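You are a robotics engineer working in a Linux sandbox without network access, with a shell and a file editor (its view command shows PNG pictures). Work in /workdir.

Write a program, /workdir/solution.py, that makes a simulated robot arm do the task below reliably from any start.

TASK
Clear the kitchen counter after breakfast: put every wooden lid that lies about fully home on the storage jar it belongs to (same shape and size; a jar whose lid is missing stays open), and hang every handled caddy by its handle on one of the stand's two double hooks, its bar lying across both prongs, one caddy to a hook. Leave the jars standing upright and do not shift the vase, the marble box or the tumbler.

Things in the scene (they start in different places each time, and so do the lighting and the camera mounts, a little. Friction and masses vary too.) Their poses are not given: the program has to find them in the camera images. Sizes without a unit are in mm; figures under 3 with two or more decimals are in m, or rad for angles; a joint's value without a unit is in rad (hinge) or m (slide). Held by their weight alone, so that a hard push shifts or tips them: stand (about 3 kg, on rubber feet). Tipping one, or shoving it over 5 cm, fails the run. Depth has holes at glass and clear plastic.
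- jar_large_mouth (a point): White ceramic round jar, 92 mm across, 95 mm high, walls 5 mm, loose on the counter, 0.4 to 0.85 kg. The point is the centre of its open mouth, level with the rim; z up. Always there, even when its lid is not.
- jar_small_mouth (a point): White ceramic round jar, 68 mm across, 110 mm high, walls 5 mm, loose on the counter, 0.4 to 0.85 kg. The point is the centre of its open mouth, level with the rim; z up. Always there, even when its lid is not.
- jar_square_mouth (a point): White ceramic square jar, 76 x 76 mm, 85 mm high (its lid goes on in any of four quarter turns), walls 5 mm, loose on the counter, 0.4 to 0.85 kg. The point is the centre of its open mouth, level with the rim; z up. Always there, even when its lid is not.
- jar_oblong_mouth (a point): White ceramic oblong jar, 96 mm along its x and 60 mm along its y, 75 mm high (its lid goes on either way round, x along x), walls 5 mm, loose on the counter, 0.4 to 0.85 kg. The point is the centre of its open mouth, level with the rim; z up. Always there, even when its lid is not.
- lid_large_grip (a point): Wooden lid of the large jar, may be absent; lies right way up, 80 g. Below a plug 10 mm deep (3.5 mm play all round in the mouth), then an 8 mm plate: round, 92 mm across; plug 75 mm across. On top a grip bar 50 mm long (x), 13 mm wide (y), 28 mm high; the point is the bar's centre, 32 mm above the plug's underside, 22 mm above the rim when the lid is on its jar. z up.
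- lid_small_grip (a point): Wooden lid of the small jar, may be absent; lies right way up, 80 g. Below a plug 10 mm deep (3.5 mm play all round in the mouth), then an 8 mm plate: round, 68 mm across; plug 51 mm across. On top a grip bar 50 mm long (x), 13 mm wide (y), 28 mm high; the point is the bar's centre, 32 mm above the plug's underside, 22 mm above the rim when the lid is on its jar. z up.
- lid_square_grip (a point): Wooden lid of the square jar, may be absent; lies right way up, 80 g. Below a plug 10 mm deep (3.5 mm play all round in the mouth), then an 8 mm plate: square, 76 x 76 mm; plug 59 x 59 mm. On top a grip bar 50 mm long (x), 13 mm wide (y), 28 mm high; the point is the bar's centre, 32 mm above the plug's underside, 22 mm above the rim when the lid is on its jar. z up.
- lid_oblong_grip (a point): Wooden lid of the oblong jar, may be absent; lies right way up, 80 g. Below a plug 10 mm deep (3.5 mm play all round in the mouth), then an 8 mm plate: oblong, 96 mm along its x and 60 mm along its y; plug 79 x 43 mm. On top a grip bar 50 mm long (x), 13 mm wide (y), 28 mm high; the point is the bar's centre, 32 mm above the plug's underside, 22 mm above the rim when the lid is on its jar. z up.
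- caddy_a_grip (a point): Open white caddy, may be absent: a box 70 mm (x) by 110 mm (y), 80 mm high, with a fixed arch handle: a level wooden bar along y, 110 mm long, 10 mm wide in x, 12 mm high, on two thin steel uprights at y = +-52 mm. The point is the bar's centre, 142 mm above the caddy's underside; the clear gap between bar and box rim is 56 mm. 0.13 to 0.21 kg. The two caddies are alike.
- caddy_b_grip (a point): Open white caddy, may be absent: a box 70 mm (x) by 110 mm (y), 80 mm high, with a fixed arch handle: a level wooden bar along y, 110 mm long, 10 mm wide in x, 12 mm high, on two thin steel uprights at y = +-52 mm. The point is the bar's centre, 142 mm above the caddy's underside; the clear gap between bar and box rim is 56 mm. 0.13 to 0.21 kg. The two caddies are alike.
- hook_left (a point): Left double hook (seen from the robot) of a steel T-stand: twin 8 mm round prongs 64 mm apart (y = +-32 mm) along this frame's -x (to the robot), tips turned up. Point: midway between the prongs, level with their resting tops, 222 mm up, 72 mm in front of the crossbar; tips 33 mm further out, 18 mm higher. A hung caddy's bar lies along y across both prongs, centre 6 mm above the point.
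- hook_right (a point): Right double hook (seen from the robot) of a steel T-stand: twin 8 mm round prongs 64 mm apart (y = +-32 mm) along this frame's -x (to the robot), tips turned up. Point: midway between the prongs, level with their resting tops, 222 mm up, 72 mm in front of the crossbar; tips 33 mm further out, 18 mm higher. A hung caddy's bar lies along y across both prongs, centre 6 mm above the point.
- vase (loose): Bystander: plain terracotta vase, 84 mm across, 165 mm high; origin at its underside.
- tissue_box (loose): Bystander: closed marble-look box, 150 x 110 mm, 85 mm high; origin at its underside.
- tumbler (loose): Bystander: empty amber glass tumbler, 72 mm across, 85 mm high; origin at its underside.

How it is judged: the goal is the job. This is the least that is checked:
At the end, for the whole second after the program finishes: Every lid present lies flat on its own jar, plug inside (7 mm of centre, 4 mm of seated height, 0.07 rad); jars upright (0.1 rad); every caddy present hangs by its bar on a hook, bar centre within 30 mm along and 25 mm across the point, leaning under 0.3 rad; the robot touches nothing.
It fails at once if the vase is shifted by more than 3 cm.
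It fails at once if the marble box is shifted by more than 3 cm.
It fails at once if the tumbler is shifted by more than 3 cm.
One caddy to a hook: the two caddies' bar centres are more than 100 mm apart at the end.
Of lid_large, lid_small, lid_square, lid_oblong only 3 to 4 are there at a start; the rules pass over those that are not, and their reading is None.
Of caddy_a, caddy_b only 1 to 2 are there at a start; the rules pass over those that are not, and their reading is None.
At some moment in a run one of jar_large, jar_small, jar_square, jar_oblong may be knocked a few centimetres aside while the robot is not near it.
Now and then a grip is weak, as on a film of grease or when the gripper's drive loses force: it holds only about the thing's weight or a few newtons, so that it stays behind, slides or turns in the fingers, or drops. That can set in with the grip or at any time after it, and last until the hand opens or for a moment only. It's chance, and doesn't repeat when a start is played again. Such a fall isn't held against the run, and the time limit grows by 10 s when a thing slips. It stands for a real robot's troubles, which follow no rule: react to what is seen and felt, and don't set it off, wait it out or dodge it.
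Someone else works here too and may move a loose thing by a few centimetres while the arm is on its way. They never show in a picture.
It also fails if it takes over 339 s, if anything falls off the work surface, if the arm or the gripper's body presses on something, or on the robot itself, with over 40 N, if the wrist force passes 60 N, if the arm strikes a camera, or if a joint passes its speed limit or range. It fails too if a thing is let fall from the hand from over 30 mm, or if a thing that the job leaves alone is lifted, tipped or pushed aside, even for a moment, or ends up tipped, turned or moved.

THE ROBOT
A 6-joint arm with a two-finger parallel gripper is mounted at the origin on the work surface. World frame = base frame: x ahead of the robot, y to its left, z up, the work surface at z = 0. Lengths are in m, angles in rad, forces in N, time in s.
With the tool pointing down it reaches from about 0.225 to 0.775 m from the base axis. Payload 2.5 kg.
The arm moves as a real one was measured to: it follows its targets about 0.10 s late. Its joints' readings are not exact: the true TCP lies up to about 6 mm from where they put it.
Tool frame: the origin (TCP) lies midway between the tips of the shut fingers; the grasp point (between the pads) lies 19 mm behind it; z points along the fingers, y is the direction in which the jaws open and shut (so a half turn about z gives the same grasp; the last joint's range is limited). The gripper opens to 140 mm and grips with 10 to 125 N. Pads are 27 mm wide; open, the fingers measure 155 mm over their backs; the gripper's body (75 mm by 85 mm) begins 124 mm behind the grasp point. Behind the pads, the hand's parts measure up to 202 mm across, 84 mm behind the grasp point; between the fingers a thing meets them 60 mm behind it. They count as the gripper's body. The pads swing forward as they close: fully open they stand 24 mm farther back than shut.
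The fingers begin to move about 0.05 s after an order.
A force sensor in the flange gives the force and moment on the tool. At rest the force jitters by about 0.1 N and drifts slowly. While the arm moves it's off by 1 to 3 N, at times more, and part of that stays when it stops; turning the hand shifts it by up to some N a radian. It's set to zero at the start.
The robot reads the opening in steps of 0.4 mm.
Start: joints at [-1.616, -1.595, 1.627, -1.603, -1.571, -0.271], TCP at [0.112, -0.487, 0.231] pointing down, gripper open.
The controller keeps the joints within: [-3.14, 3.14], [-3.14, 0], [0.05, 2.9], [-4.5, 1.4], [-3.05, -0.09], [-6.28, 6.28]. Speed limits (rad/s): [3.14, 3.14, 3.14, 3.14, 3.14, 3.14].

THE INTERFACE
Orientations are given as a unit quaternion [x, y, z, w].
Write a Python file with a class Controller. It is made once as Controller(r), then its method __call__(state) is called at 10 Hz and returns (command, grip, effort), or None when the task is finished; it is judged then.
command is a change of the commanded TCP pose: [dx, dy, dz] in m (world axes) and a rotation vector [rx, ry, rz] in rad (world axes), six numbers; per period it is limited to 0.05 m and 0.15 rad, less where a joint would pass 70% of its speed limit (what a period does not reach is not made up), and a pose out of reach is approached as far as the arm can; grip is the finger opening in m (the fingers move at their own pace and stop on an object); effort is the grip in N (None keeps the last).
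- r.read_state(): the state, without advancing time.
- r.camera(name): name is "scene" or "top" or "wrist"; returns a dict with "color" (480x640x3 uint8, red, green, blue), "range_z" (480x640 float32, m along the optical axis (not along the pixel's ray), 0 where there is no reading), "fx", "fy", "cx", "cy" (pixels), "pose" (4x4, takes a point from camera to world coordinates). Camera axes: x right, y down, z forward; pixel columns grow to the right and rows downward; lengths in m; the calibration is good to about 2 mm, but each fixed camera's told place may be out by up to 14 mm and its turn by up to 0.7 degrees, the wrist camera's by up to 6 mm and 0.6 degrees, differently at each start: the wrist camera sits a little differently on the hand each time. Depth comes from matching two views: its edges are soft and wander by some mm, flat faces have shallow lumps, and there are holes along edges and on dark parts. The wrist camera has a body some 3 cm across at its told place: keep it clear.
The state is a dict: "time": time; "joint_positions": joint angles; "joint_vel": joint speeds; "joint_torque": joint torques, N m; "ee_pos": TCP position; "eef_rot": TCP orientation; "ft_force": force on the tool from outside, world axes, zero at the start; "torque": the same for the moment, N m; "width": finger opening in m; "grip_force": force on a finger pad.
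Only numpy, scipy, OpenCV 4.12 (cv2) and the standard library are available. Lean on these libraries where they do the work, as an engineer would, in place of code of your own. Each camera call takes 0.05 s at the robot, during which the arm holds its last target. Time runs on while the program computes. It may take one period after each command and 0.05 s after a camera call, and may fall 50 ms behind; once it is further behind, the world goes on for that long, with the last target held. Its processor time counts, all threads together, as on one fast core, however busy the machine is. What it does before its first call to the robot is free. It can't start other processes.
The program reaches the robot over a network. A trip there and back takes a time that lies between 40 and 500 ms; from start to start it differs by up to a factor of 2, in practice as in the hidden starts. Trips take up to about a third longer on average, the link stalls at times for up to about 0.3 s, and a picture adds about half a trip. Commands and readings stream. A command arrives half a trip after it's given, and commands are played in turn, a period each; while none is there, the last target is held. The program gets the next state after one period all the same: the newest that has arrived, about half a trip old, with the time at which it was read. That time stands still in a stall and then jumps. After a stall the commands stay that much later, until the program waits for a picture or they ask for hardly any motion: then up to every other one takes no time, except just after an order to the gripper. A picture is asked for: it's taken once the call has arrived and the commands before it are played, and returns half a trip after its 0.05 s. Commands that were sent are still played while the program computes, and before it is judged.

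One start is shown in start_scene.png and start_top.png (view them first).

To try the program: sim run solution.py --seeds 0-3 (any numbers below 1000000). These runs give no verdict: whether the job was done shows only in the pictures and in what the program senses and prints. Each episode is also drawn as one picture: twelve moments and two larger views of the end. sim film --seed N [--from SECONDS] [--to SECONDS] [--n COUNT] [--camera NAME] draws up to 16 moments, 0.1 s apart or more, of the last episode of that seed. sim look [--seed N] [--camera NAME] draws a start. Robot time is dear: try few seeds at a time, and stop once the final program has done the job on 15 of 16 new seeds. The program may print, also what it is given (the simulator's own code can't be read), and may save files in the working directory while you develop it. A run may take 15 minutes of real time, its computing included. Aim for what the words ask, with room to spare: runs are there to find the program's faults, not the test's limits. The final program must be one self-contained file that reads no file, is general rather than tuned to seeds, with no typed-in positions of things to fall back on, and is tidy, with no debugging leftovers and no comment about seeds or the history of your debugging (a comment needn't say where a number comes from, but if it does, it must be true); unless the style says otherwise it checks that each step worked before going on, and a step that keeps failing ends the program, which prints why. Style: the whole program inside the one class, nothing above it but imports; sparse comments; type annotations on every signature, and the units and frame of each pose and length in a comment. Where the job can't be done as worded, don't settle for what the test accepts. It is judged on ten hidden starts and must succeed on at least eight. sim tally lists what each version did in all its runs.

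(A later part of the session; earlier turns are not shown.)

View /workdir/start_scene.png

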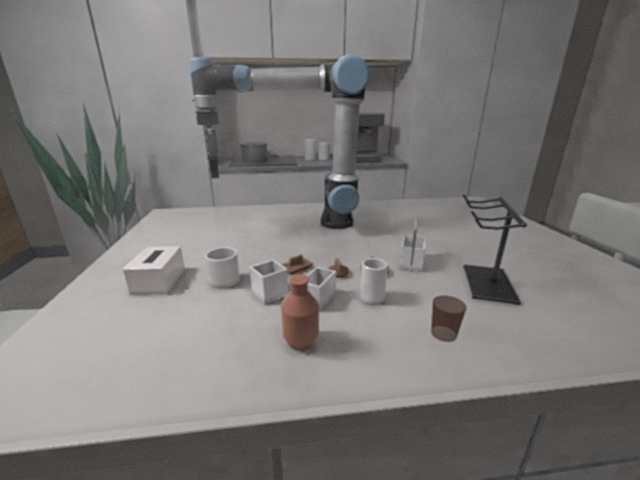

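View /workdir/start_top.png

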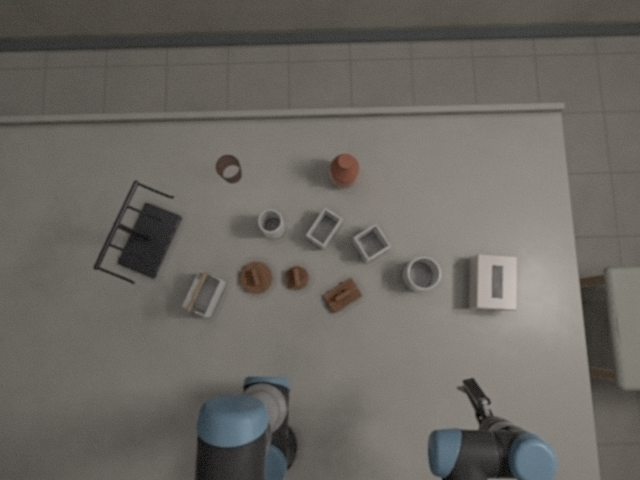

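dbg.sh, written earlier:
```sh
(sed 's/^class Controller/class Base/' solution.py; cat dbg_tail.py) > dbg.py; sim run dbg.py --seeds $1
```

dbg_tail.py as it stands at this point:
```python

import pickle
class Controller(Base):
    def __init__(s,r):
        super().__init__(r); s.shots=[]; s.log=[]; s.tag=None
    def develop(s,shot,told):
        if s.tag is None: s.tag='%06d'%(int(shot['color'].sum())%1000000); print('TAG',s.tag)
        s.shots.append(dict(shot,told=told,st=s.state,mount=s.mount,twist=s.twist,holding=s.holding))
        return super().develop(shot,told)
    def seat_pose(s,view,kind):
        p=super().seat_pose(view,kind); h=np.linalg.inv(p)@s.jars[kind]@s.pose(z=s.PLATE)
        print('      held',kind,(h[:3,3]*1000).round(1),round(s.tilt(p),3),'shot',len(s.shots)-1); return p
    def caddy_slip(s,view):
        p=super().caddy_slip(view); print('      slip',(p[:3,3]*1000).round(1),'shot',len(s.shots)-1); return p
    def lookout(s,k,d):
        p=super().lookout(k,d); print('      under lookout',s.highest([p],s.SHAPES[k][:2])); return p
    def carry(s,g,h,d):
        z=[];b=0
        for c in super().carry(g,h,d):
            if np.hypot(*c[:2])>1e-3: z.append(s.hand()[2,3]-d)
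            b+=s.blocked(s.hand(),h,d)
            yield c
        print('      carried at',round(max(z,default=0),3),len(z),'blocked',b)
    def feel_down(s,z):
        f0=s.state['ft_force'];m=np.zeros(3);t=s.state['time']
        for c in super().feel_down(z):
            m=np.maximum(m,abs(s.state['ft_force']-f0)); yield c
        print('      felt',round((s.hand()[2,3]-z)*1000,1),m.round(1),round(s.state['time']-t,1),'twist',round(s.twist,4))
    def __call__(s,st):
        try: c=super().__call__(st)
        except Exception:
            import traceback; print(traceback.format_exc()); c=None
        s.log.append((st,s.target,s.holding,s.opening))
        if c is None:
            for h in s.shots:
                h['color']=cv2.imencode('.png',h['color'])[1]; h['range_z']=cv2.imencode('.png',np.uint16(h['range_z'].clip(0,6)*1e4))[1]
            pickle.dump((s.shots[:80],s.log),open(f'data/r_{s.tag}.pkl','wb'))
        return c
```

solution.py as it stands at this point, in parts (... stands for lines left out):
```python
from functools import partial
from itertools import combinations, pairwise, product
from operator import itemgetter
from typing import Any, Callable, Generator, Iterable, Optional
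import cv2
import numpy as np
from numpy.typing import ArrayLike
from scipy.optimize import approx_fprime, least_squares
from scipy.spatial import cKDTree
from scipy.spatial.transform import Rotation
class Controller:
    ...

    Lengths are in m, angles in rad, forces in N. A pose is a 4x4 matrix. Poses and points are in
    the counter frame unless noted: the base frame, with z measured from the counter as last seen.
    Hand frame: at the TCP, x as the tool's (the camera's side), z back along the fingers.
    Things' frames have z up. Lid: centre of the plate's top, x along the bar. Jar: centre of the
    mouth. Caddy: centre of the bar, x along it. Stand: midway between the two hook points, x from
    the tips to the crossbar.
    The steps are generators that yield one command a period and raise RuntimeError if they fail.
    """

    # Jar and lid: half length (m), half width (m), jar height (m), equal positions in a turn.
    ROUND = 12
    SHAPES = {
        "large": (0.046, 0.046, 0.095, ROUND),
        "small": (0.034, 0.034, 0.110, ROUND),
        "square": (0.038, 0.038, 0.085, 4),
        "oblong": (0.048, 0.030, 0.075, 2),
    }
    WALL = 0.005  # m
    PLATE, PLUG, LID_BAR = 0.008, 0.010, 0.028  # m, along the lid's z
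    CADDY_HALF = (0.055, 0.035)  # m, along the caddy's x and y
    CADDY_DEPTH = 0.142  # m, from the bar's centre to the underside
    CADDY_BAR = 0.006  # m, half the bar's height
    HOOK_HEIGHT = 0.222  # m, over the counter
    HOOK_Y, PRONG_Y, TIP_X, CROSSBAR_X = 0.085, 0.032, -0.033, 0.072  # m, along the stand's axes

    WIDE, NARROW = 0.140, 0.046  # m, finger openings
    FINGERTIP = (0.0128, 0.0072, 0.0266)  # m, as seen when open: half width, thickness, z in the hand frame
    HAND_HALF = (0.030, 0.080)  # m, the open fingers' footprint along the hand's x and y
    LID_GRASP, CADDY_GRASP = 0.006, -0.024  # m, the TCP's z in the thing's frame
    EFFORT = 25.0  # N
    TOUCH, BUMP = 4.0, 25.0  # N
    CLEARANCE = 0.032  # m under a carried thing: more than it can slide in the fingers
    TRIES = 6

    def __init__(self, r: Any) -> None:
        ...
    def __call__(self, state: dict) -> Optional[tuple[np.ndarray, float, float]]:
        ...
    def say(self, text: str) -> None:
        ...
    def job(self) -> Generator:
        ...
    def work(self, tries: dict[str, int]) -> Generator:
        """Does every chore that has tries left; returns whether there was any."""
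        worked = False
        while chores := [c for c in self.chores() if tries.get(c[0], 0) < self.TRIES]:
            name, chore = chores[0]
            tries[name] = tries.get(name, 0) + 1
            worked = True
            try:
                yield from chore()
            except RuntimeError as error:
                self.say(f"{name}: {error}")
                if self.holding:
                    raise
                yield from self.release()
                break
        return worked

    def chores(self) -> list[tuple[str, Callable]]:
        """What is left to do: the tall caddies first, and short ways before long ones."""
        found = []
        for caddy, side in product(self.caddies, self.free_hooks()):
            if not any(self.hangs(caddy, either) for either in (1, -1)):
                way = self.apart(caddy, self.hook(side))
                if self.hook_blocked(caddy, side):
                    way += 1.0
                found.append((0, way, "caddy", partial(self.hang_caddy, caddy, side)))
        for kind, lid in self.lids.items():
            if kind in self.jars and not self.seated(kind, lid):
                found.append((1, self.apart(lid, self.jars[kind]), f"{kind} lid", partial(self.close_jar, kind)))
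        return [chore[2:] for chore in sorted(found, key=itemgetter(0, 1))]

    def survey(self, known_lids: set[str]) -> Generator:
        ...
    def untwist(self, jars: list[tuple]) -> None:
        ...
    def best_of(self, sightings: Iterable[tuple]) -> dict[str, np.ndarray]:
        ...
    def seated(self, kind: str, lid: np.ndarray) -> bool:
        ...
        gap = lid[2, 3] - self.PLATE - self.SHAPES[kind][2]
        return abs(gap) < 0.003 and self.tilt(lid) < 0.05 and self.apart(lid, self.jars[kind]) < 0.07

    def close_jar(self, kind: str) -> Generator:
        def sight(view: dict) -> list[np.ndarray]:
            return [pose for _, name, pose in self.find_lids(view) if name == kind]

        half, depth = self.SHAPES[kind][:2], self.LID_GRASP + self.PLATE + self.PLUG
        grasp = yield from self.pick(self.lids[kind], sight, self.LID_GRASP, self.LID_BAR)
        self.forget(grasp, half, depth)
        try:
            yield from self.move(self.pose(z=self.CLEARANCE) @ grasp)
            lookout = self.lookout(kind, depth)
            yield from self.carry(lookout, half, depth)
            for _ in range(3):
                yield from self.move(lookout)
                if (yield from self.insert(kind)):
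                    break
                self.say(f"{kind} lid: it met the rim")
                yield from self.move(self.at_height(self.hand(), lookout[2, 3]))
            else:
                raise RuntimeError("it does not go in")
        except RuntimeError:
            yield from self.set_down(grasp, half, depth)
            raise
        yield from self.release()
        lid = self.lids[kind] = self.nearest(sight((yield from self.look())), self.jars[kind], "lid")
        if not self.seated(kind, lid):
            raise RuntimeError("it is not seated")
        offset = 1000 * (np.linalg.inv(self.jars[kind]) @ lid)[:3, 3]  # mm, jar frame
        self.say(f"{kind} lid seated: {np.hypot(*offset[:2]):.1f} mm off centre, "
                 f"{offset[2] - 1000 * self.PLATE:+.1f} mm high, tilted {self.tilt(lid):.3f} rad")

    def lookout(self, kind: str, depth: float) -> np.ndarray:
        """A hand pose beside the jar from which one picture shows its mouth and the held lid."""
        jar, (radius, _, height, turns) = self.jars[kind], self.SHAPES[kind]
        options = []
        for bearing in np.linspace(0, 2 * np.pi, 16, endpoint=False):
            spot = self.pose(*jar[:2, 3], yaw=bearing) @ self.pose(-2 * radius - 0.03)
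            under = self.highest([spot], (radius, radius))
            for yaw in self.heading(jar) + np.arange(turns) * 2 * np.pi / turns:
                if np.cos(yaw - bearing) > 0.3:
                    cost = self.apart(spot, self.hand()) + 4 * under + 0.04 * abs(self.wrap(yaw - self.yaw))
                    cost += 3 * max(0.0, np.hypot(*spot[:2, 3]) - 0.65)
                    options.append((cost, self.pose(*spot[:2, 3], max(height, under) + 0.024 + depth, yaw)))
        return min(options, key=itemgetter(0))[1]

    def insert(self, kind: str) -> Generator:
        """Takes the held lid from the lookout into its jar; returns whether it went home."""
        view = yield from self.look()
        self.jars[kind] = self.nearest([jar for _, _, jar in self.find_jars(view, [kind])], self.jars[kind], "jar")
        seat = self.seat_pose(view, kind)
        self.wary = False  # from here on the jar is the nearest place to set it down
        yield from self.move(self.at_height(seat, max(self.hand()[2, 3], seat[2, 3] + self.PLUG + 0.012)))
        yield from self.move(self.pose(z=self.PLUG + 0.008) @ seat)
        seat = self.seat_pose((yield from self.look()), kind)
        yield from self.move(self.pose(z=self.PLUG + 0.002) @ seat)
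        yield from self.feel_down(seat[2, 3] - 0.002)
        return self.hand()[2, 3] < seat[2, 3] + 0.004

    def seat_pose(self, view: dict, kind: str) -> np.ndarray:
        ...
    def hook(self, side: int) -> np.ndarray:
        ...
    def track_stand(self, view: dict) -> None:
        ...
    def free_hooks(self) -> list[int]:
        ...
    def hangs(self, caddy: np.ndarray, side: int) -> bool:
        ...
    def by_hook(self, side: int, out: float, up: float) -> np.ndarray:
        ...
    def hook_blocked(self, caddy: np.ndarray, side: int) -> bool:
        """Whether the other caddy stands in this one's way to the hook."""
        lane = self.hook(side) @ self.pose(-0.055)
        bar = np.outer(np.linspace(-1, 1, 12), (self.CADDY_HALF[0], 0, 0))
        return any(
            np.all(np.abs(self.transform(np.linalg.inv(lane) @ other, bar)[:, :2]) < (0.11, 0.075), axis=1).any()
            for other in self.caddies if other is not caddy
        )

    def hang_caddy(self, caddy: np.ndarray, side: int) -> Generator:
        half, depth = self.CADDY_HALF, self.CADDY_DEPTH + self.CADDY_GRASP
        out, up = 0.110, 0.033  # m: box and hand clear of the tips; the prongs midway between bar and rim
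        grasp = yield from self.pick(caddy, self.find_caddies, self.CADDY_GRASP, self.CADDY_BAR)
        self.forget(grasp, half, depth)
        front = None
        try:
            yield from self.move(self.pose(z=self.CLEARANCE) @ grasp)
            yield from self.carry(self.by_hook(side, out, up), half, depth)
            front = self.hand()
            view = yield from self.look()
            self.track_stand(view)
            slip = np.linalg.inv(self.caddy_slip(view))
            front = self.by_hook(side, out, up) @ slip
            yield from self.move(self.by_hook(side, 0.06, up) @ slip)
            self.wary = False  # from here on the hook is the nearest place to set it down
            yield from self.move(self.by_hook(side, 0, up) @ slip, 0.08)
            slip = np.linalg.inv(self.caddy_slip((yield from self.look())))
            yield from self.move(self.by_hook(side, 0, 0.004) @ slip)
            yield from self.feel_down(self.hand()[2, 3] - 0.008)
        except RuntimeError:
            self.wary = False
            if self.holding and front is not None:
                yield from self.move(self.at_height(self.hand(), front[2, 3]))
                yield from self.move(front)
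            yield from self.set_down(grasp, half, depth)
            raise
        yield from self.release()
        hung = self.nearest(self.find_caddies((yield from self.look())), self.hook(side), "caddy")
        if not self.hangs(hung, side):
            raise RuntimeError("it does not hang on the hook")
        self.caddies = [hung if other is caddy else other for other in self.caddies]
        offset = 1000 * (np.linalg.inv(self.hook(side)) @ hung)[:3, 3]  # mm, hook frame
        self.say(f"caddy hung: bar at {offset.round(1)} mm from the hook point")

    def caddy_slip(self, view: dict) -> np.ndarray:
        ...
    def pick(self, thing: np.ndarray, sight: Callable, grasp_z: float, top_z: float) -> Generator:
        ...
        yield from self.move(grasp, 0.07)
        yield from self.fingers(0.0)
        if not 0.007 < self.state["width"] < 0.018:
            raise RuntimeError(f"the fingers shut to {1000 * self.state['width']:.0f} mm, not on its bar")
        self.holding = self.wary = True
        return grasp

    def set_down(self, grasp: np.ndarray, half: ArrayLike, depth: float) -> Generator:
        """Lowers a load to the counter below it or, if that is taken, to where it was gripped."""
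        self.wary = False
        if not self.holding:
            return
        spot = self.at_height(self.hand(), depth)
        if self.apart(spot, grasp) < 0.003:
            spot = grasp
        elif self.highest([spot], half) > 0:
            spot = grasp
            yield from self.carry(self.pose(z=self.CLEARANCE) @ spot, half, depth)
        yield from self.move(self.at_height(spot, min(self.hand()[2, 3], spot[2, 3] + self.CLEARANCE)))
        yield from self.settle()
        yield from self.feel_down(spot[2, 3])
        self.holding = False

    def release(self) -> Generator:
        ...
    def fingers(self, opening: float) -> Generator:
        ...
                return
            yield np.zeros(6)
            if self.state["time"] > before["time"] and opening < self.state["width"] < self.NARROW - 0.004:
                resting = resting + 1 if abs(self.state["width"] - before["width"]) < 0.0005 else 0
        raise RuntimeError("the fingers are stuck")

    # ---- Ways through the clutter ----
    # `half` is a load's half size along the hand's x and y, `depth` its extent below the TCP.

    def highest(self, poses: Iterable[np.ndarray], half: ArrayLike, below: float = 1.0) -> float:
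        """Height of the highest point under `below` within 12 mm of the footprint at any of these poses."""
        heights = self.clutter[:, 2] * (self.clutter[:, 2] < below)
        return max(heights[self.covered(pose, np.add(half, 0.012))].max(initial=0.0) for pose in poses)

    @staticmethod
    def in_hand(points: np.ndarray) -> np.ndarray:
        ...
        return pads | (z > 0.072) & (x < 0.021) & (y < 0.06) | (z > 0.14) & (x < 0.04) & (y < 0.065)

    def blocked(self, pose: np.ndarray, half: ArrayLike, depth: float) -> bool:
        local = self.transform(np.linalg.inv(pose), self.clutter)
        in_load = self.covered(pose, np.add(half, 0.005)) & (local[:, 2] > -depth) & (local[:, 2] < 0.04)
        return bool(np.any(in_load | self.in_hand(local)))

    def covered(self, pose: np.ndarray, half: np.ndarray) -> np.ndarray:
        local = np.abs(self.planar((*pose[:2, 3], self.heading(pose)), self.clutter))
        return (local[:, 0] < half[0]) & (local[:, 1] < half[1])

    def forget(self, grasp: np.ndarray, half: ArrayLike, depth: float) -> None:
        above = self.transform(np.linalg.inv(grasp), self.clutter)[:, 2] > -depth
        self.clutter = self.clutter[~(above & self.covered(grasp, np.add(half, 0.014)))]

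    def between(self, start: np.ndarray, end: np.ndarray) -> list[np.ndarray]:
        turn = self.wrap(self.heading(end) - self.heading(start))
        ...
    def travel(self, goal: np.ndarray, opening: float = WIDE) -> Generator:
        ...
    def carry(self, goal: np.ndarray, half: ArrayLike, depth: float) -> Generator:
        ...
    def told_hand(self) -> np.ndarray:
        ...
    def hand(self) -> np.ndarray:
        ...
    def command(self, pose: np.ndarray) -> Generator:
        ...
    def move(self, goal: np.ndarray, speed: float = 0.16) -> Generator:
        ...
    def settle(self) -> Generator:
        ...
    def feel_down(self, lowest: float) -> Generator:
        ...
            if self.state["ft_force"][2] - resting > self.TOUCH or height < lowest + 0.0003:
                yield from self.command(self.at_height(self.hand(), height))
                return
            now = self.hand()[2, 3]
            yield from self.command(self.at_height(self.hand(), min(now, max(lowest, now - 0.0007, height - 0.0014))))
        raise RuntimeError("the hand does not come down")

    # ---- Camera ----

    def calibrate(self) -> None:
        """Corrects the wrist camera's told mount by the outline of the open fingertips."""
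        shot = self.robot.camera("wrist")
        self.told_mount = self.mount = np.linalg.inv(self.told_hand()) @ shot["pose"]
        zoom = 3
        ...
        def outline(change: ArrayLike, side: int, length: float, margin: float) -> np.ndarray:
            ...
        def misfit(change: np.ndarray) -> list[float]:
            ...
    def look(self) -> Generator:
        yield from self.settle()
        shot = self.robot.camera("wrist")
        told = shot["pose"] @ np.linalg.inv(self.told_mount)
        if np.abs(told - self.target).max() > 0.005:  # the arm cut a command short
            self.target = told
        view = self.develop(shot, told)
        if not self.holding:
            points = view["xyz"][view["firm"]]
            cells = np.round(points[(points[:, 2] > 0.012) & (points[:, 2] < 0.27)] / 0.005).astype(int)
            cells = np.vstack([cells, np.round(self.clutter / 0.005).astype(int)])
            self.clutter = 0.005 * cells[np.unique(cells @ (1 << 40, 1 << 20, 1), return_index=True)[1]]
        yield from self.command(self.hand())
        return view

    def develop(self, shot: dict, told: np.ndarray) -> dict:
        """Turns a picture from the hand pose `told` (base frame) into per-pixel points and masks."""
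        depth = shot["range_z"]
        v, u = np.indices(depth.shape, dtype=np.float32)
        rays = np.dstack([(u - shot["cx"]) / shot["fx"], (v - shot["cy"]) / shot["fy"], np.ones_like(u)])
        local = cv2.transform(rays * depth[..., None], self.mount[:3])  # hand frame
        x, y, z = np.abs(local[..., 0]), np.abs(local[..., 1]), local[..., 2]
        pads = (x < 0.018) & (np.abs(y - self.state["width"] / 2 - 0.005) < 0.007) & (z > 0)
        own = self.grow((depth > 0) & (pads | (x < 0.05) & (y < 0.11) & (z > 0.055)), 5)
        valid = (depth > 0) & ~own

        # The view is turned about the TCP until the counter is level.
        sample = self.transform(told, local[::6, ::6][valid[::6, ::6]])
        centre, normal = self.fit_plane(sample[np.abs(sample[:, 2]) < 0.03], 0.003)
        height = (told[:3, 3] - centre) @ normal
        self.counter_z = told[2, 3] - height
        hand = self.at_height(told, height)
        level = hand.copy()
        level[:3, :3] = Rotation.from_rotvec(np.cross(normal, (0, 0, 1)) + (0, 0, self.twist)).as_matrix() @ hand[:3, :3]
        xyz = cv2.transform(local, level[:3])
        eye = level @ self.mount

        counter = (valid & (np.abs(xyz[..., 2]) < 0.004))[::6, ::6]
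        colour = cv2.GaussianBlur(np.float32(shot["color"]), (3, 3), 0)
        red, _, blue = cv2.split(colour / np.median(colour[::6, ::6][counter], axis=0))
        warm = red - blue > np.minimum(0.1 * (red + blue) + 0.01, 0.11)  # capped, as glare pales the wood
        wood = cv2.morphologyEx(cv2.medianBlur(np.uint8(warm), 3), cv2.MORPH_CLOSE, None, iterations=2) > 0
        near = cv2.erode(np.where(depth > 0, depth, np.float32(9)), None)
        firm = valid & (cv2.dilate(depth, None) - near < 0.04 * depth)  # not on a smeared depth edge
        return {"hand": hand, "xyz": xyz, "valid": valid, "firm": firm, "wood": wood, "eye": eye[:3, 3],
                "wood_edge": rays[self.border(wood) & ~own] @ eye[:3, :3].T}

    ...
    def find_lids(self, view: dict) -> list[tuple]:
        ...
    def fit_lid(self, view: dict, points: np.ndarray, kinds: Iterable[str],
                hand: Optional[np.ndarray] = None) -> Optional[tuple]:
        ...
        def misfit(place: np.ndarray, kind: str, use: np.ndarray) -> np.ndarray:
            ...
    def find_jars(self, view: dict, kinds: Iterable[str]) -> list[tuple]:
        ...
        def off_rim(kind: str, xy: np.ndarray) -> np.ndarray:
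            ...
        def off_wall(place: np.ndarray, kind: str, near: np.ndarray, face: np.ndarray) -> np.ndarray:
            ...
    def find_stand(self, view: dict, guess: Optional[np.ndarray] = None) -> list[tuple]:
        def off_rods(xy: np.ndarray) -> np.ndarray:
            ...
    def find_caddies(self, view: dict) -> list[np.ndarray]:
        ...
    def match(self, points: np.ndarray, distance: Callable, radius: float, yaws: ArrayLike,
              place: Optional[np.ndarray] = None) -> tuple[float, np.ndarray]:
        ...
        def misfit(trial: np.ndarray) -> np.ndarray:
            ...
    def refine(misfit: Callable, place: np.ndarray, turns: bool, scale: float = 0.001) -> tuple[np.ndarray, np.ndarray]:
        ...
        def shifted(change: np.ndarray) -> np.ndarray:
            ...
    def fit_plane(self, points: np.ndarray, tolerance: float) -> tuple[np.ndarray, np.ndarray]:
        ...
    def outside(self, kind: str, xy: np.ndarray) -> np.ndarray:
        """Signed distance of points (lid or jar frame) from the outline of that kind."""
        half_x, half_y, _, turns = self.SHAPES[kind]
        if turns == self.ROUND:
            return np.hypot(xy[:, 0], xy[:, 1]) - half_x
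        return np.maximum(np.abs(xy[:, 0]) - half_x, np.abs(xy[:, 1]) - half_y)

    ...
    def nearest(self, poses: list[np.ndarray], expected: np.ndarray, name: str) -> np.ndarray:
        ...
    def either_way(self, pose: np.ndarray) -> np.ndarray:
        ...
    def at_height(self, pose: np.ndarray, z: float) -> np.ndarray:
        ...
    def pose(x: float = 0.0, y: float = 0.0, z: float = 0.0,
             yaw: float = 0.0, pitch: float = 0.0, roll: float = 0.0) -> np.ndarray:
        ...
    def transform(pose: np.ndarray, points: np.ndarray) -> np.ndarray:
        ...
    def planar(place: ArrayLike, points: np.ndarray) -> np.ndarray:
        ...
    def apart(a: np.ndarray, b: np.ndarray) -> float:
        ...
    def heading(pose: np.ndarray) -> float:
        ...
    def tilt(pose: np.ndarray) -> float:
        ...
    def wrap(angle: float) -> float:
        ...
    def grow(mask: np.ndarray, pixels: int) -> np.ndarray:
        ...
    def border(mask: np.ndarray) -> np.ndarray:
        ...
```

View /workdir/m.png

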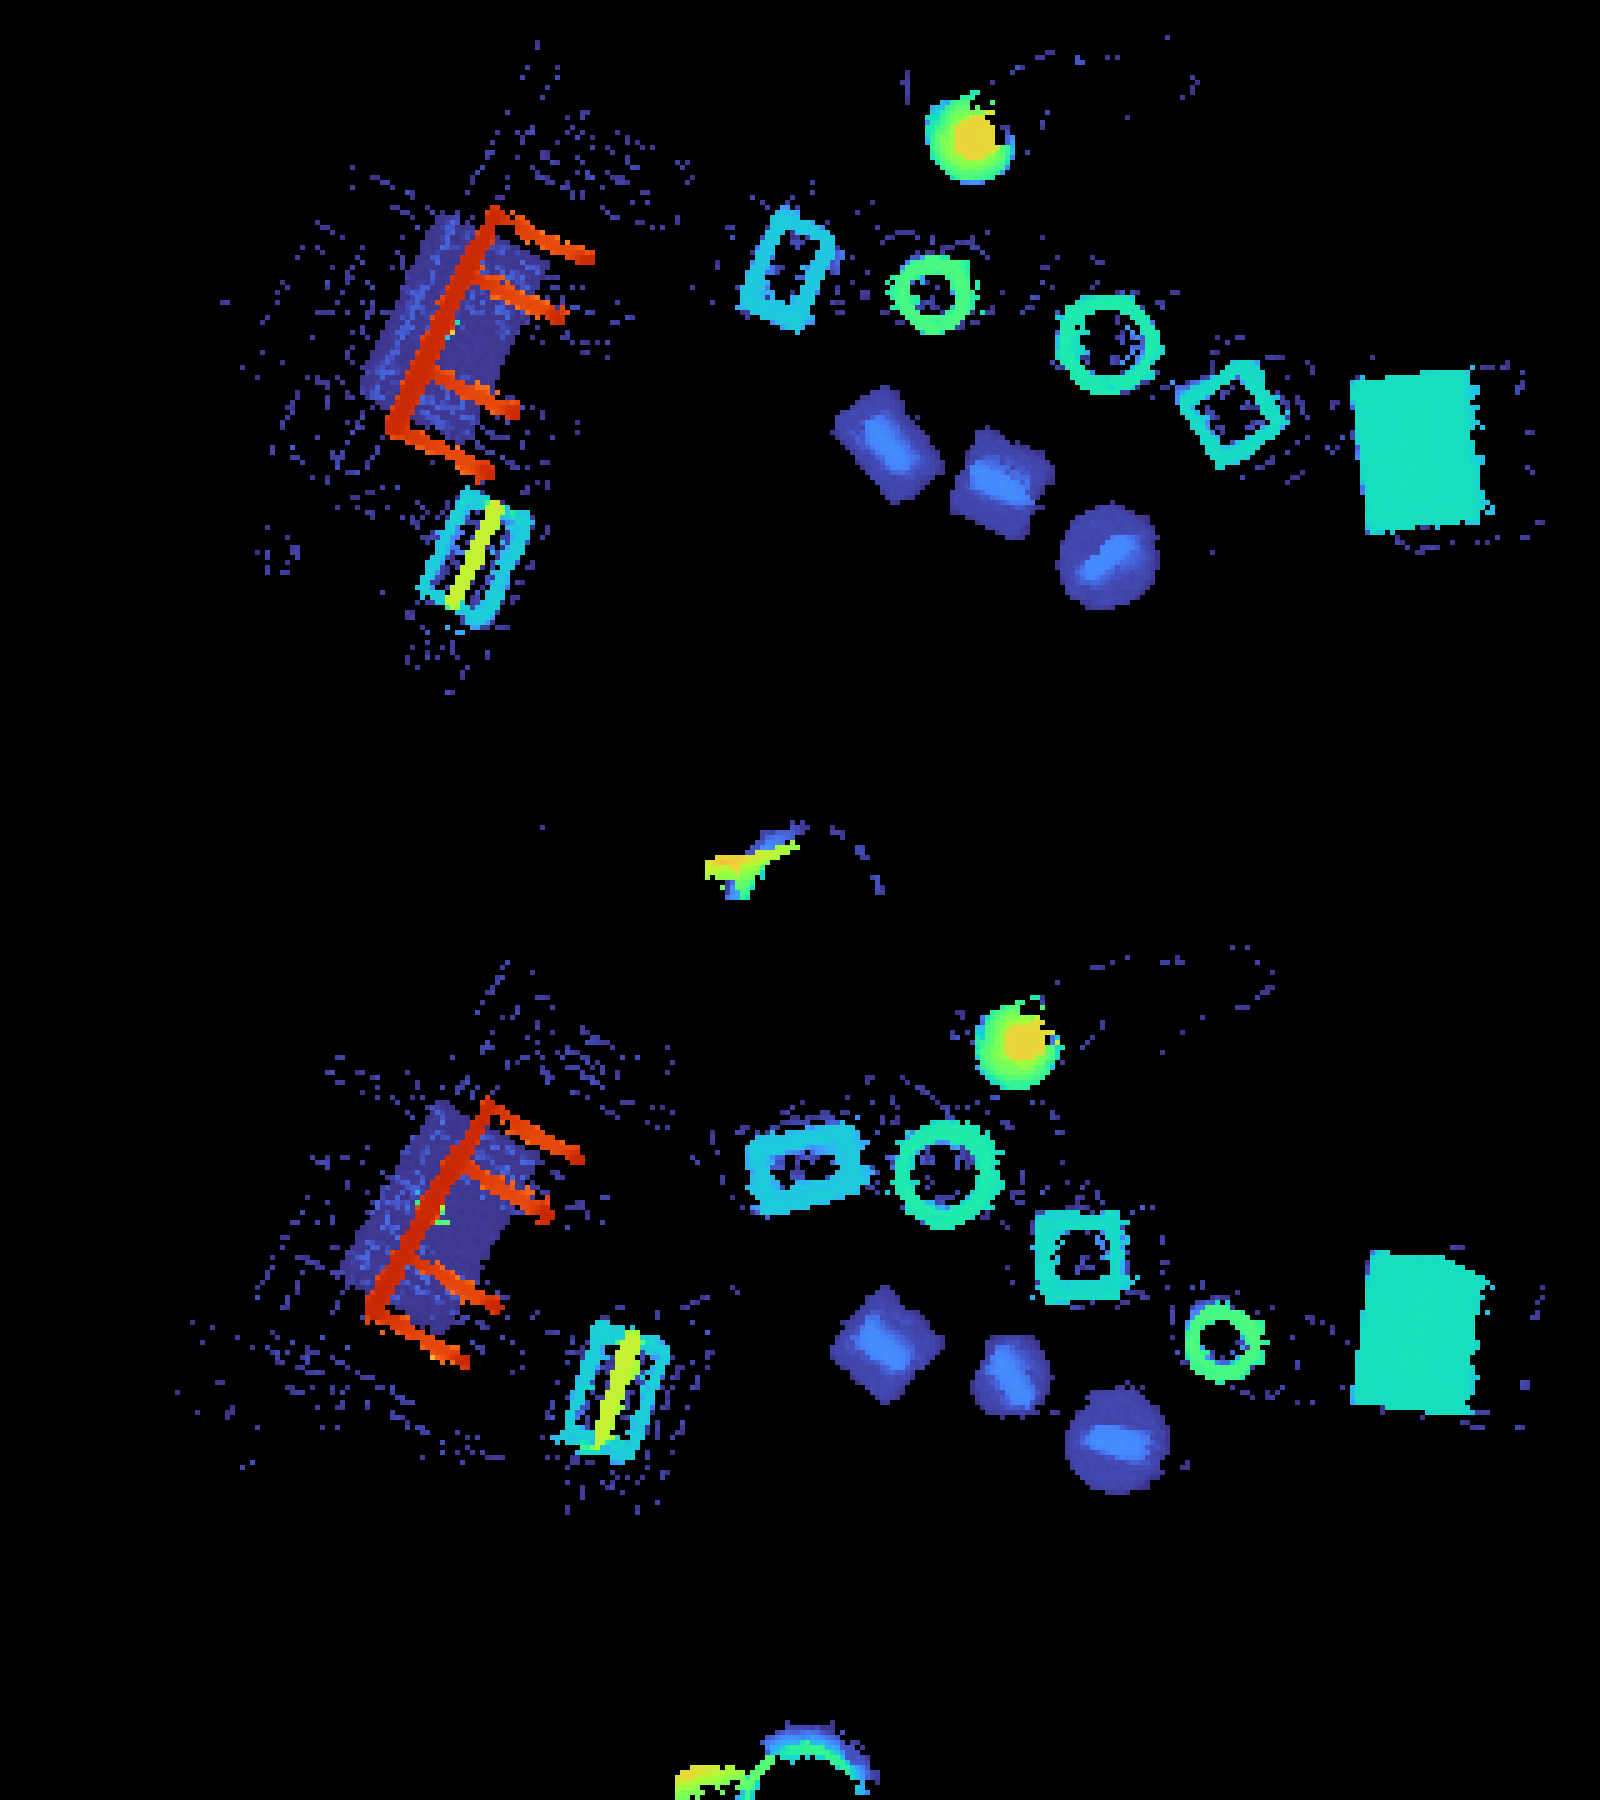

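```bash
cd /workdir; python3 - <<'E'
import re
s=open('solution.py').read()
def rep(a,b,n=1):
    global s
    assert s.count(a)==n,(a,s.count(a))
    s=s.replace(a,b)
def section(a,b,new):
    global s
    i=s.index(a);j=s.index(b,i);s=s[:i]+new+s[j:]
section('''            points = view["xyz"][view["firm"]]
            cells''',"    def develop",'''            self.note_clutter(view)
        yield from self.command(self.hand())
        return view

''')
rep("    def highest(",'''    def note_clutter(self, view: dict) -> None:
        xyz, cell = view["xyz"], 0.005
        raised = view["firm"] & (xyz[..., 2] > 0.012) & (xyz[..., 2] < 0.27)
        _, labels, stats, _ = cv2.connectedComponentsWithStats(np.uint8(raised), connectivity=4)
        points = xyz[raised & (stats[labels, cv2.CC_STAT_AREA] > 25)]
        points = points[np.linalg.norm((points - view["eye"])[:, :2], axis=1) < 0.35]
        cells = np.round(np.vstack([points, self.clutter]) / cell).astype(int)
        self.clutter = cell * cells[np.unique(cells @ (1 << 40, 1 << 20, 1), return_index=True)[1]]

    def highest(''')
section("    def covered(","    def forget",'''    def covered(self, pose: np.ndarray, half: tuple, margin: float) -> np.ndarray:
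        """Which clutter points lie, seen from above, within the margin of the footprint."""
        local = np.abs(self.planar((*pose[:2, 3], self.heading(pose)), self.clutter))
        return np.hypot(*(local - half[:2] + half[2]).clip(0).T) < half[2] + margin

''')
s=re.sub(r"np\.add\(half, ([\d.]+)\)",r"\1",s)
s=s.replace("covered(pose, 0.","covered(pose, half, 0.").replace("covered(grasp, 0.014","covered(grasp, half, 0.018")
s=s.replace("half: ArrayLike","half: tuple")
rep("CADDY_HALF = (0.055, 0.035)  # m, along the caddy's x and y","CADDY_PRINT = (0.055, 0.035, 0.0)")
rep("HAND_HALF = (0.030, 0.080)  # m, the open fingers' footprint along the hand's x and y","HAND_PRINT = (0.030, 0.080, 0.0)")
s=s.replace("CADDY_HALF","CADDY_PRINT").replace("HAND_HALF","HAND_PRINT").replace("_PRINT","_FOOTPRINT")
rep("    # `half` is a load's half size along the hand's x and y, `depth` its extent below the TCP.\n","    # A load's `depth` is its extent below the TCP, in m.\n")
rep("    The steps are generators","    A footprint is (half size along x, half size along y, corner radius), in m, in the hand frame.\n    The steps are generators")
rep("""        half, depth = self.SHAPES[kind][:2], self.LID_GRASP + self.PLATE + self.PLUG
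""","""        half_x, half_y, _, turns = self.SHAPES[kind]
        half = (half_x, half_y, half_x if turns == self.ROUND else 0.0)
        depth = self.LID_GRASP + self.PLATE + self.PLUG
        self.forget(self.lids[kind], half, depth)
""")
rep("""        grasp = yield from self.pick(caddy""","""        self.forget(caddy, half, self.CADDY_DEPTH)
        grasp = yield from self.pick(caddy""")
rep("""        def sight(view: dict) -> list[np.ndarray]:
""","""        def sight(view: dict) -> list[np.ndarray]:
            self.jars |= self.best_of(self.find_jars(view, [kind]))
""")
rep("self.lookout(kind, depth)","self.lookout(kind, half, depth)")
section("    def lookout(","    def insert",'''    def lookout(self, kind: str, half: tuple, depth: float) -> np.ndarray:
        """A hand pose beside the jar, over free counter if possible, that shows its mouth and the held lid."""
        jar, (radius, _, height, turns) = self.jars[kind], self.SHAPES[kind]
        yaws = self.heading(jar) + np.linspace(0, 2 * np.pi, turns, endpoint=False)
        options = []
        for bearing, gap, yaw in product(np.linspace(0, 2 * np.pi, 16, endpoint=False), (0.03, 0.05), yaws):
            if np.cos(yaw - bearing) < 0.3:
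                continue
            away = 2 * radius + gap
            spot = self.pose(jar[0, 3] - away * np.cos(bearing), jar[1, 3] - away * np.sin(bearing), yaw=yaw)
            if np.hypot(*spot[:2, 3]) > np.hypot(*jar[:2, 3]) + 0.02:
                continue
            under = self.highest([spot], half)
            cost = self.apart(spot, self.target) + 4 * under + 2 * gap + 0.04 * abs(self.wrap(yaw - self.yaw))
            cost += 3 * max(0.0, away * np.cos(yaw - bearing) + radius - 0.15)  # near the picture's upper edge
            options.append((cost, self.at_height(spot, max(height, under) + 0.024 + depth)))
        return min(options, key=itemgetter(0))[1]

''')
rep("""            name, chore = chores[0]
""","""            name, chore = chores[np.argmin([tries.get(name, 0) // 3 for name, _ in chores])]
""")
rep('"""Does every chore that has tries left; returns whether there was any."""','"""Does chores until one fails, leaving the stubborn ones for last; returns whether any was tried."""')
rep("the tall caddies first, and short ways before long ones.","the tall caddies first, then lids that lie on something, short ways first.")
rep("""                found.append((1, self.apart(lid, self.jars[kind]), f""","""                rank = 1 if lid[2, 3] > self.PLATE + self.PLUG + 0.003 else 2
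                found.append((rank, self.apart(lid, self.jars[kind]), f""")
i=s.index("    # ---- Camera")
s=re.sub(r"(?<![\w ] )\bhalf\b(?! (turn|size|length|width|the))|(?<=  )half\b(?=,| =)","footprint",s[:i])+s[i:]
open('solution.py','w').write(s)
s=open('dbg_tail.py').read()
s=s.replace("def lookout(s,k,d)","def lookout(s,k,f,d)").replace("lookout(k,d)","lookout(k,f,d)").replace("s.SHAPES[k][:2]","f")
open('dbg_tail.py','w').write(s)
E
grep -n "half\b" solution.py; awk 'length>120{print FILENAME":"FNR": "length}' solution.py; rm data/r_*; sh dbg.sh 12-15
```

```text
23:    A footprint is (half size along x, half size along y, corner radius), in m, in the hand frame.
27:    # Jar and lid: half length (m), half width (m), jar height (m), equal positions in a turn.
39:    CADDY_BAR = 0.006  # m, half the bar's height
44:    FINGERTIP = (0.0128, 0.0072, 0.0266)  # m, as seen when open: half width, thickness, z in the hand frame
562:        inner, (half, thickness, tip) = self.state["width"] / 2, self.FINGERTIP
565:            corners = product((-half - margin, half + margin),
825:        """The hand pose or its half turn: the nearer one, favouring a camera that faces outward."""
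solution.py:174: 123
solution.py:353: 124
solution.py:368: 130
solution.py:462: 140
solution.py:583: 140
solution.py:620: 121
solution.py:683: 124
solution.py:725: 124
solution.py:873: 123
seed 12: ran (108.15 s, 2.23 s of it while the program computed)
  peaks (forces smoothed over 0.04 s; joint_speed as a share of its limit): {'wrist_N': 13.49, 'joint_speed': 0.51}; upsets: ['jar_small knocked at 15.6 s']
  printed:
    TAG 006797
      11.8 s  seen: lids ['large', 'oblong', 'small', 'square'], caddies 1
          carried at 0.033 8 blocked 0
          slip [-2.2  0.  -0.1] shot 8
          slip [-2.4  0.  -0.2] shot 9
          felt 4.9 [1.1 0.6 5. ] 1.3 twist -0.0146
      26.4 s  caddy hung: bar at [ 0.8 -3.   7.4] mm from the hook point
          under lookout 0.0
          carried at 0.032 16 blocked 0
          held oblong [-0.5 -0.3 -5.7] 0.0 shot 13
          held oblong [-0.6 -0.5 -5.8] 0.0 shot 14
          felt 2.3 [1.7 0.8 7.2] 3.3 twist -0.0146
      44.9 s  oblong lid seated: 0.8 mm off centre, +0.2 mm high, tilted 0.004 rad
          under lookout 0.02
          carried at 0.082 15 blocked 0
          held large [-0.3  0.1 -5.7] 0.0 shot 18
          held large [-0.5  0.1 -5.8] 0.0 shot 19
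          felt 2.5 [2.  0.7 7.3] 3.3 twist -0.0146
      61.1 s  large lid seated: 0.9 mm off centre, +0.5 mm high, tilted 0.003 rad
          under lookout 0.0
          carried at 0.032 30 blocked 0
          held square [-0.5 -0.1 -5.8] 0.0 shot 23
          held square [-0.5 -0.2 -5.8] 0.0 shot 24
          felt 2.3 [1.6 0.8 7.5] 3.3 twist -0.0146
      79.0 s  square lid seated: 1.0 mm off centre, +0.3 mm high, tilted 0.008 rad
          under lookout 0.0
          carried at 0.032 15 blocked 0
          held small [-0.7  0.1 -5.8] 0.0 shot 28
          held small [-0.8  0.2 -5.9] 0.0 shot 29
          felt 2.4 [0.9 1.  6.5] 3.2 twist -0.0146
      94.9 s  small lid seated: 1.3 mm off centre, +0.5 mm high, tilted 0.003 rad
     106.2 s  seen: lids ['large', 'oblong', 'small', 'square'], caddies 1
     106.2 s  finished: every lid is seen seated and every caddy is seen hanging
seed 13: ran (166.26 s, 3.58 s of it while the program computed)
  peaks (forces smoothed over 0.04 s; joint_speed as a share of its limit): {'wrist_N': 11.24, 'joint_speed': 0.44}; upsets: ['jar_large knocked at 49.9 s', 'lid_large was moved 32 mm at 63.2 s']
  printed:
    TAG 475139
      11.3 s  seen: lids ['large', 'small', 'square'], caddies 2
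          felt 0.0 [0. 0. 0.] 0.1 twist -0.0164
      17.3 s  caddy: the grip has gone weak
      31.8 s  seen: lids ['large', 'small', 'square'], caddies 2
          carried at 0.032 10 blocked 0
          slip [-3.7  0.  -0.9] shot 16
          slip [-3.3  0.  -1. ] shot 17
          felt 1.7 [1.4 0.6 5.4] 1.7 twist -0.0161
      45.8 s  caddy hung: bar at [ 0.1 -4.1  4.5] mm from the hook point
          carried at 0.032 13 blocked 0
          slip [-3.2  0.  -0.9] shot 21
          slip [-3.4  0.  -0.9] shot 22
          felt 1.7 [1.7 0.7 7.9] 1.7 twist -0.0161
      61.0 s  caddy hung: bar at [ 0.3 -4.1  4.4] mm from the hook point
          felt 0.1 [0.3 0.4 1.4] 3.5 twist -0.0161
      72.1 s  large lid: the grip has gone weak
      84.0 s  seen: lids ['large', 'small', 'square'], caddies 2
          under lookout 0.0
      91.8 s  large lid: it slipped out of the fingers
     103.7 s  seen: lids ['large', 'small', 'square'], caddies 2
          under lookout 0.0
          carried at 0.032 8 blocked 0
          held large [-1.5  0.  -6.4] 0.0 shot 42
          held large [-1.4  0.  -6.4] 0.0 shot 43
          felt 1.1 [0.5 1.3 5.6] 3.5 twist -0.0166
     120.9 s  large lid seated: 1.5 mm off centre, -0.7 mm high, tilted 0.003 rad
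          under lookout 0.0
          carried at 0.032 8 blocked 0
          held small [-1.   0.6 -6.3] 0.0 shot 47
          held small [-1.2  0.2 -6.4] 0.0 shot 48
          felt 0.9 [0.9 0.6 4.3] 3.1 twist -0.0166
     136.4 s  small lid seated: 1.8 mm off centre, -0.9 mm high, tilted 0.004 rad
          under lookout 0.0
          carried at 0.032 18 blocked 0
          held square [-0.9  0.2 -6.3] 0.0 shot 52
          held square [-0.9  0.3 -6.4] 0.0 shot 53
          felt 1.1 [1.  0.8 7.1] 3.1 twist -0.0166
     152.7 s  square lid seated: 1.7 mm off centre, -0.8 mm high, tilted 0.003 rad
     163.9 s  seen: lids ['large', 'small', 'square'], caddies 2
     163.9 s  finished: every lid is seen seated and every caddy is seen hanging
seed 14: ran (123.38 s, 2.69 s of it while the program computed)
  peaks (forces smoothed over 0.04 s; joint_speed as a share of its limit): {'wrist_N': 11.36, 'joint_speed': 0.44}; upsets: ['jar_oblong knocked at 49.1 s']
  printed:
    TAG 974626
      11.4 s  seen: lids ['large', 'oblong', 'small', 'square'], caddies 1
      18.3 s  caddy: it slipped out of the fingers
      32.3 s  seen: lids ['large', 'oblong', 'small', 'square'], caddies 1
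          carried at 0.032 8 blocked 0
          slip [-3.2  0.  -0.4] shot 16
          slip [-3.   0.  -0.5] shot 17
          felt 3.7 [1.5 0.4 6.6] 1.3 twist -0.0112
      46.4 s  caddy hung: bar at [ 0.7 -3.2  6.3] mm from the hook point
          under lookout 0.02
          carried at 0.052 16 blocked 0
          held oblong [-0.6 -0.1 -5.9] 0.0 shot 21
          held oblong [-1.1 -0.1 -6. ] 0.0 shot 22
          felt 1.9 [1.6 1.1 5.2] 2.9 twist -0.0112
      63.7 s  oblong lid seated: 1.3 mm off centre, -0.2 mm high, tilted 0.004 rad
          under lookout 0.0
          carried at 0.082 18 blocked 0
          held square [-0.7  0.1 -6. ] 0.0 shot 26
          held square [-1.2  0.2 -5.9] 0.0 shot 27
          felt 1.9 [0.6 0.7 5.1] 2.9 twist -0.0112
      79.4 s  square lid seated: 1.3 mm off centre, -0.1 mm high, tilted 0.003 rad
          under lookout 0.0
          carried at 0.032 13 blocked 0
          held small [-0.5  0.2 -6. ] 0.0 shot 31
          held small [-0.7  0.3 -5.9] 0.0 shot 32
          felt 2.0 [1.1 0.5 6.1] 2.9 twist -0.0112
      95.0 s  small lid seated: 1.5 mm off centre, -0.1 mm high, tilted 0.001 rad
          under lookout 0.0
          carried at 0.032 15 blocked 0
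          held large [-0.4  0.2 -5.9] 0.0 shot 36
          held large [-0.9  0.1 -6. ] 0.0 shot 37
          felt 1.9 [0.9 0.6 5.3] 2.9 twist -0.0112
     110.4 s  large lid seated: 1.1 mm off centre, -0.0 mm high, tilted 0.002 rad
     121.3 s  seen: lids ['large', 'oblong', 'small', 'square'], caddies 1
     121.3 s  finished: every lid is seen seated and every caddy is seen hanging
seed 15: ran (195.01 s, 3.92 s of it while the program computed)
  peaks (forces smoothed over 0.04 s; joint_speed as a share of its limit): {'wrist_N': 10.93, 'joint_speed': 0.5}; upsets: ['jar_square knocked at 35.2 s']
  printed:
    TAG 540087
      11.2 s  seen: lids ['large', 'oblong', 'small', 'square'], caddies 2
          felt 0.1 [0.4 0.5 2.2] 3.6 twist -0.0137
      21.3 s  caddy: the grip has gone weak
      35.9 s  seen: lids ['large', 'oblong', 'small', 'square'], caddies 2
          carried at 0.032 6 blocked 0
          slip [-3.   0.  -0.4] shot 16
          slip [-2.8  0.  -0.5] shot 17
          felt 3.5 [1.4 1.2 7.3] 1.3 twist -0.0141
      49.6 s  caddy hung: bar at [ 0.5 -3.8  6.1] mm from the hook point
          carried at 0.032 26 blocked 0
          slip [-2.6  0.  -0.5] shot 21
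          slip [-2.4  0.  -0.5] shot 22
          felt 3.5 [1.7 1.9 7.1] 1.3 twist -0.0141
      65.7 s  caddy hung: bar at [ 0.4 -3.1  6.1] mm from the hook point
          under lookout 0.0
          carried at 0.032 5 blocked 0
          felt 0.0 [0.7 0.7 1.9] 6.4 twist -0.0141
      81.9 s  square lid: the jar is not seen where it was expected
      94.1 s  seen: lids ['large', 'oblong', 'small', 'square'], caddies 2
          under lookout 0.0
          carried at 0.032 6 blocked 0
          held small [-0.6  0.4 -6. ] 0.0 shot 35
          held small [-0.8  0.3 -6. ] 0.0 shot 36
          felt 1.7 [1.  1.4 5.6] 2.8 twist -0.014
     110.1 s  small lid seated: 1.1 mm off centre, -0.2 mm high, tilted 0.001 rad
          felt 0.0 [0.8 0.6 2. ] 3.5 twist -0.014
     121.2 s  oblong lid: the grip has gone weak
     135.6 s  seen: lids ['large', 'oblong', 'small', 'square'], caddies 2
          under lookout 0.0
          carried at 0.032 21 blocked 0
          held oblong [ 0.2  0.  -6. ] 0.0 shot 48
          held oblong [ 0. -0. -6.] 0.0 shot 49
          felt 2.2 [0.7 0.5 4.4] 2.7 twist -0.0138
     152.9 s  oblong lid seated: 0.9 mm off centre, -0.3 mm high, tilted 0.001 rad
          under lookout 0.0
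          carried at 0.032 7 blocked 0
          held large [-0.5  0.  -6. ] 0.0 shot 53
          held large [-0.7  0.1 -6. ] 0.0 shot 54
          felt 1.9 [1.2 0.7 7.4] 2.8 twist -0.0138
     166.8 s  large lid seated: 1.4 mm off centre, -0.1 mm high, tilted 0.001 rad
          under lookout 0.0
          carried at 0.032 8 blocked 0
          held square [-0.5  0.1 -6. ] 0.0 shot 58
          held square [-0.5  0.2 -6. ] 0.0 shot 59
          felt 1.7 [2.  0.6 6.9] 2.8 twist -0.0138
     181.0 s  square lid seated: 0.8 mm off centre, -0.3 mm high, tilted 0.002 rad
     192.5 s  seen: lids ['large', 'oblong', 'small', 'square'], caddies 2
     192.5 s  finished: every lid is seen seated and every caddy is seen hanging
seed 12 drawn, picture: /workdir/pics/film_30_12.png
seed 13 drawn, picture: /workdir/pics/film_30_13.png
seed 14 drawn, picture: /workdir/pics/film_30_14.png
seed 15 drawn, picture: /workdir/pics/film_30_15.png
4 run
```

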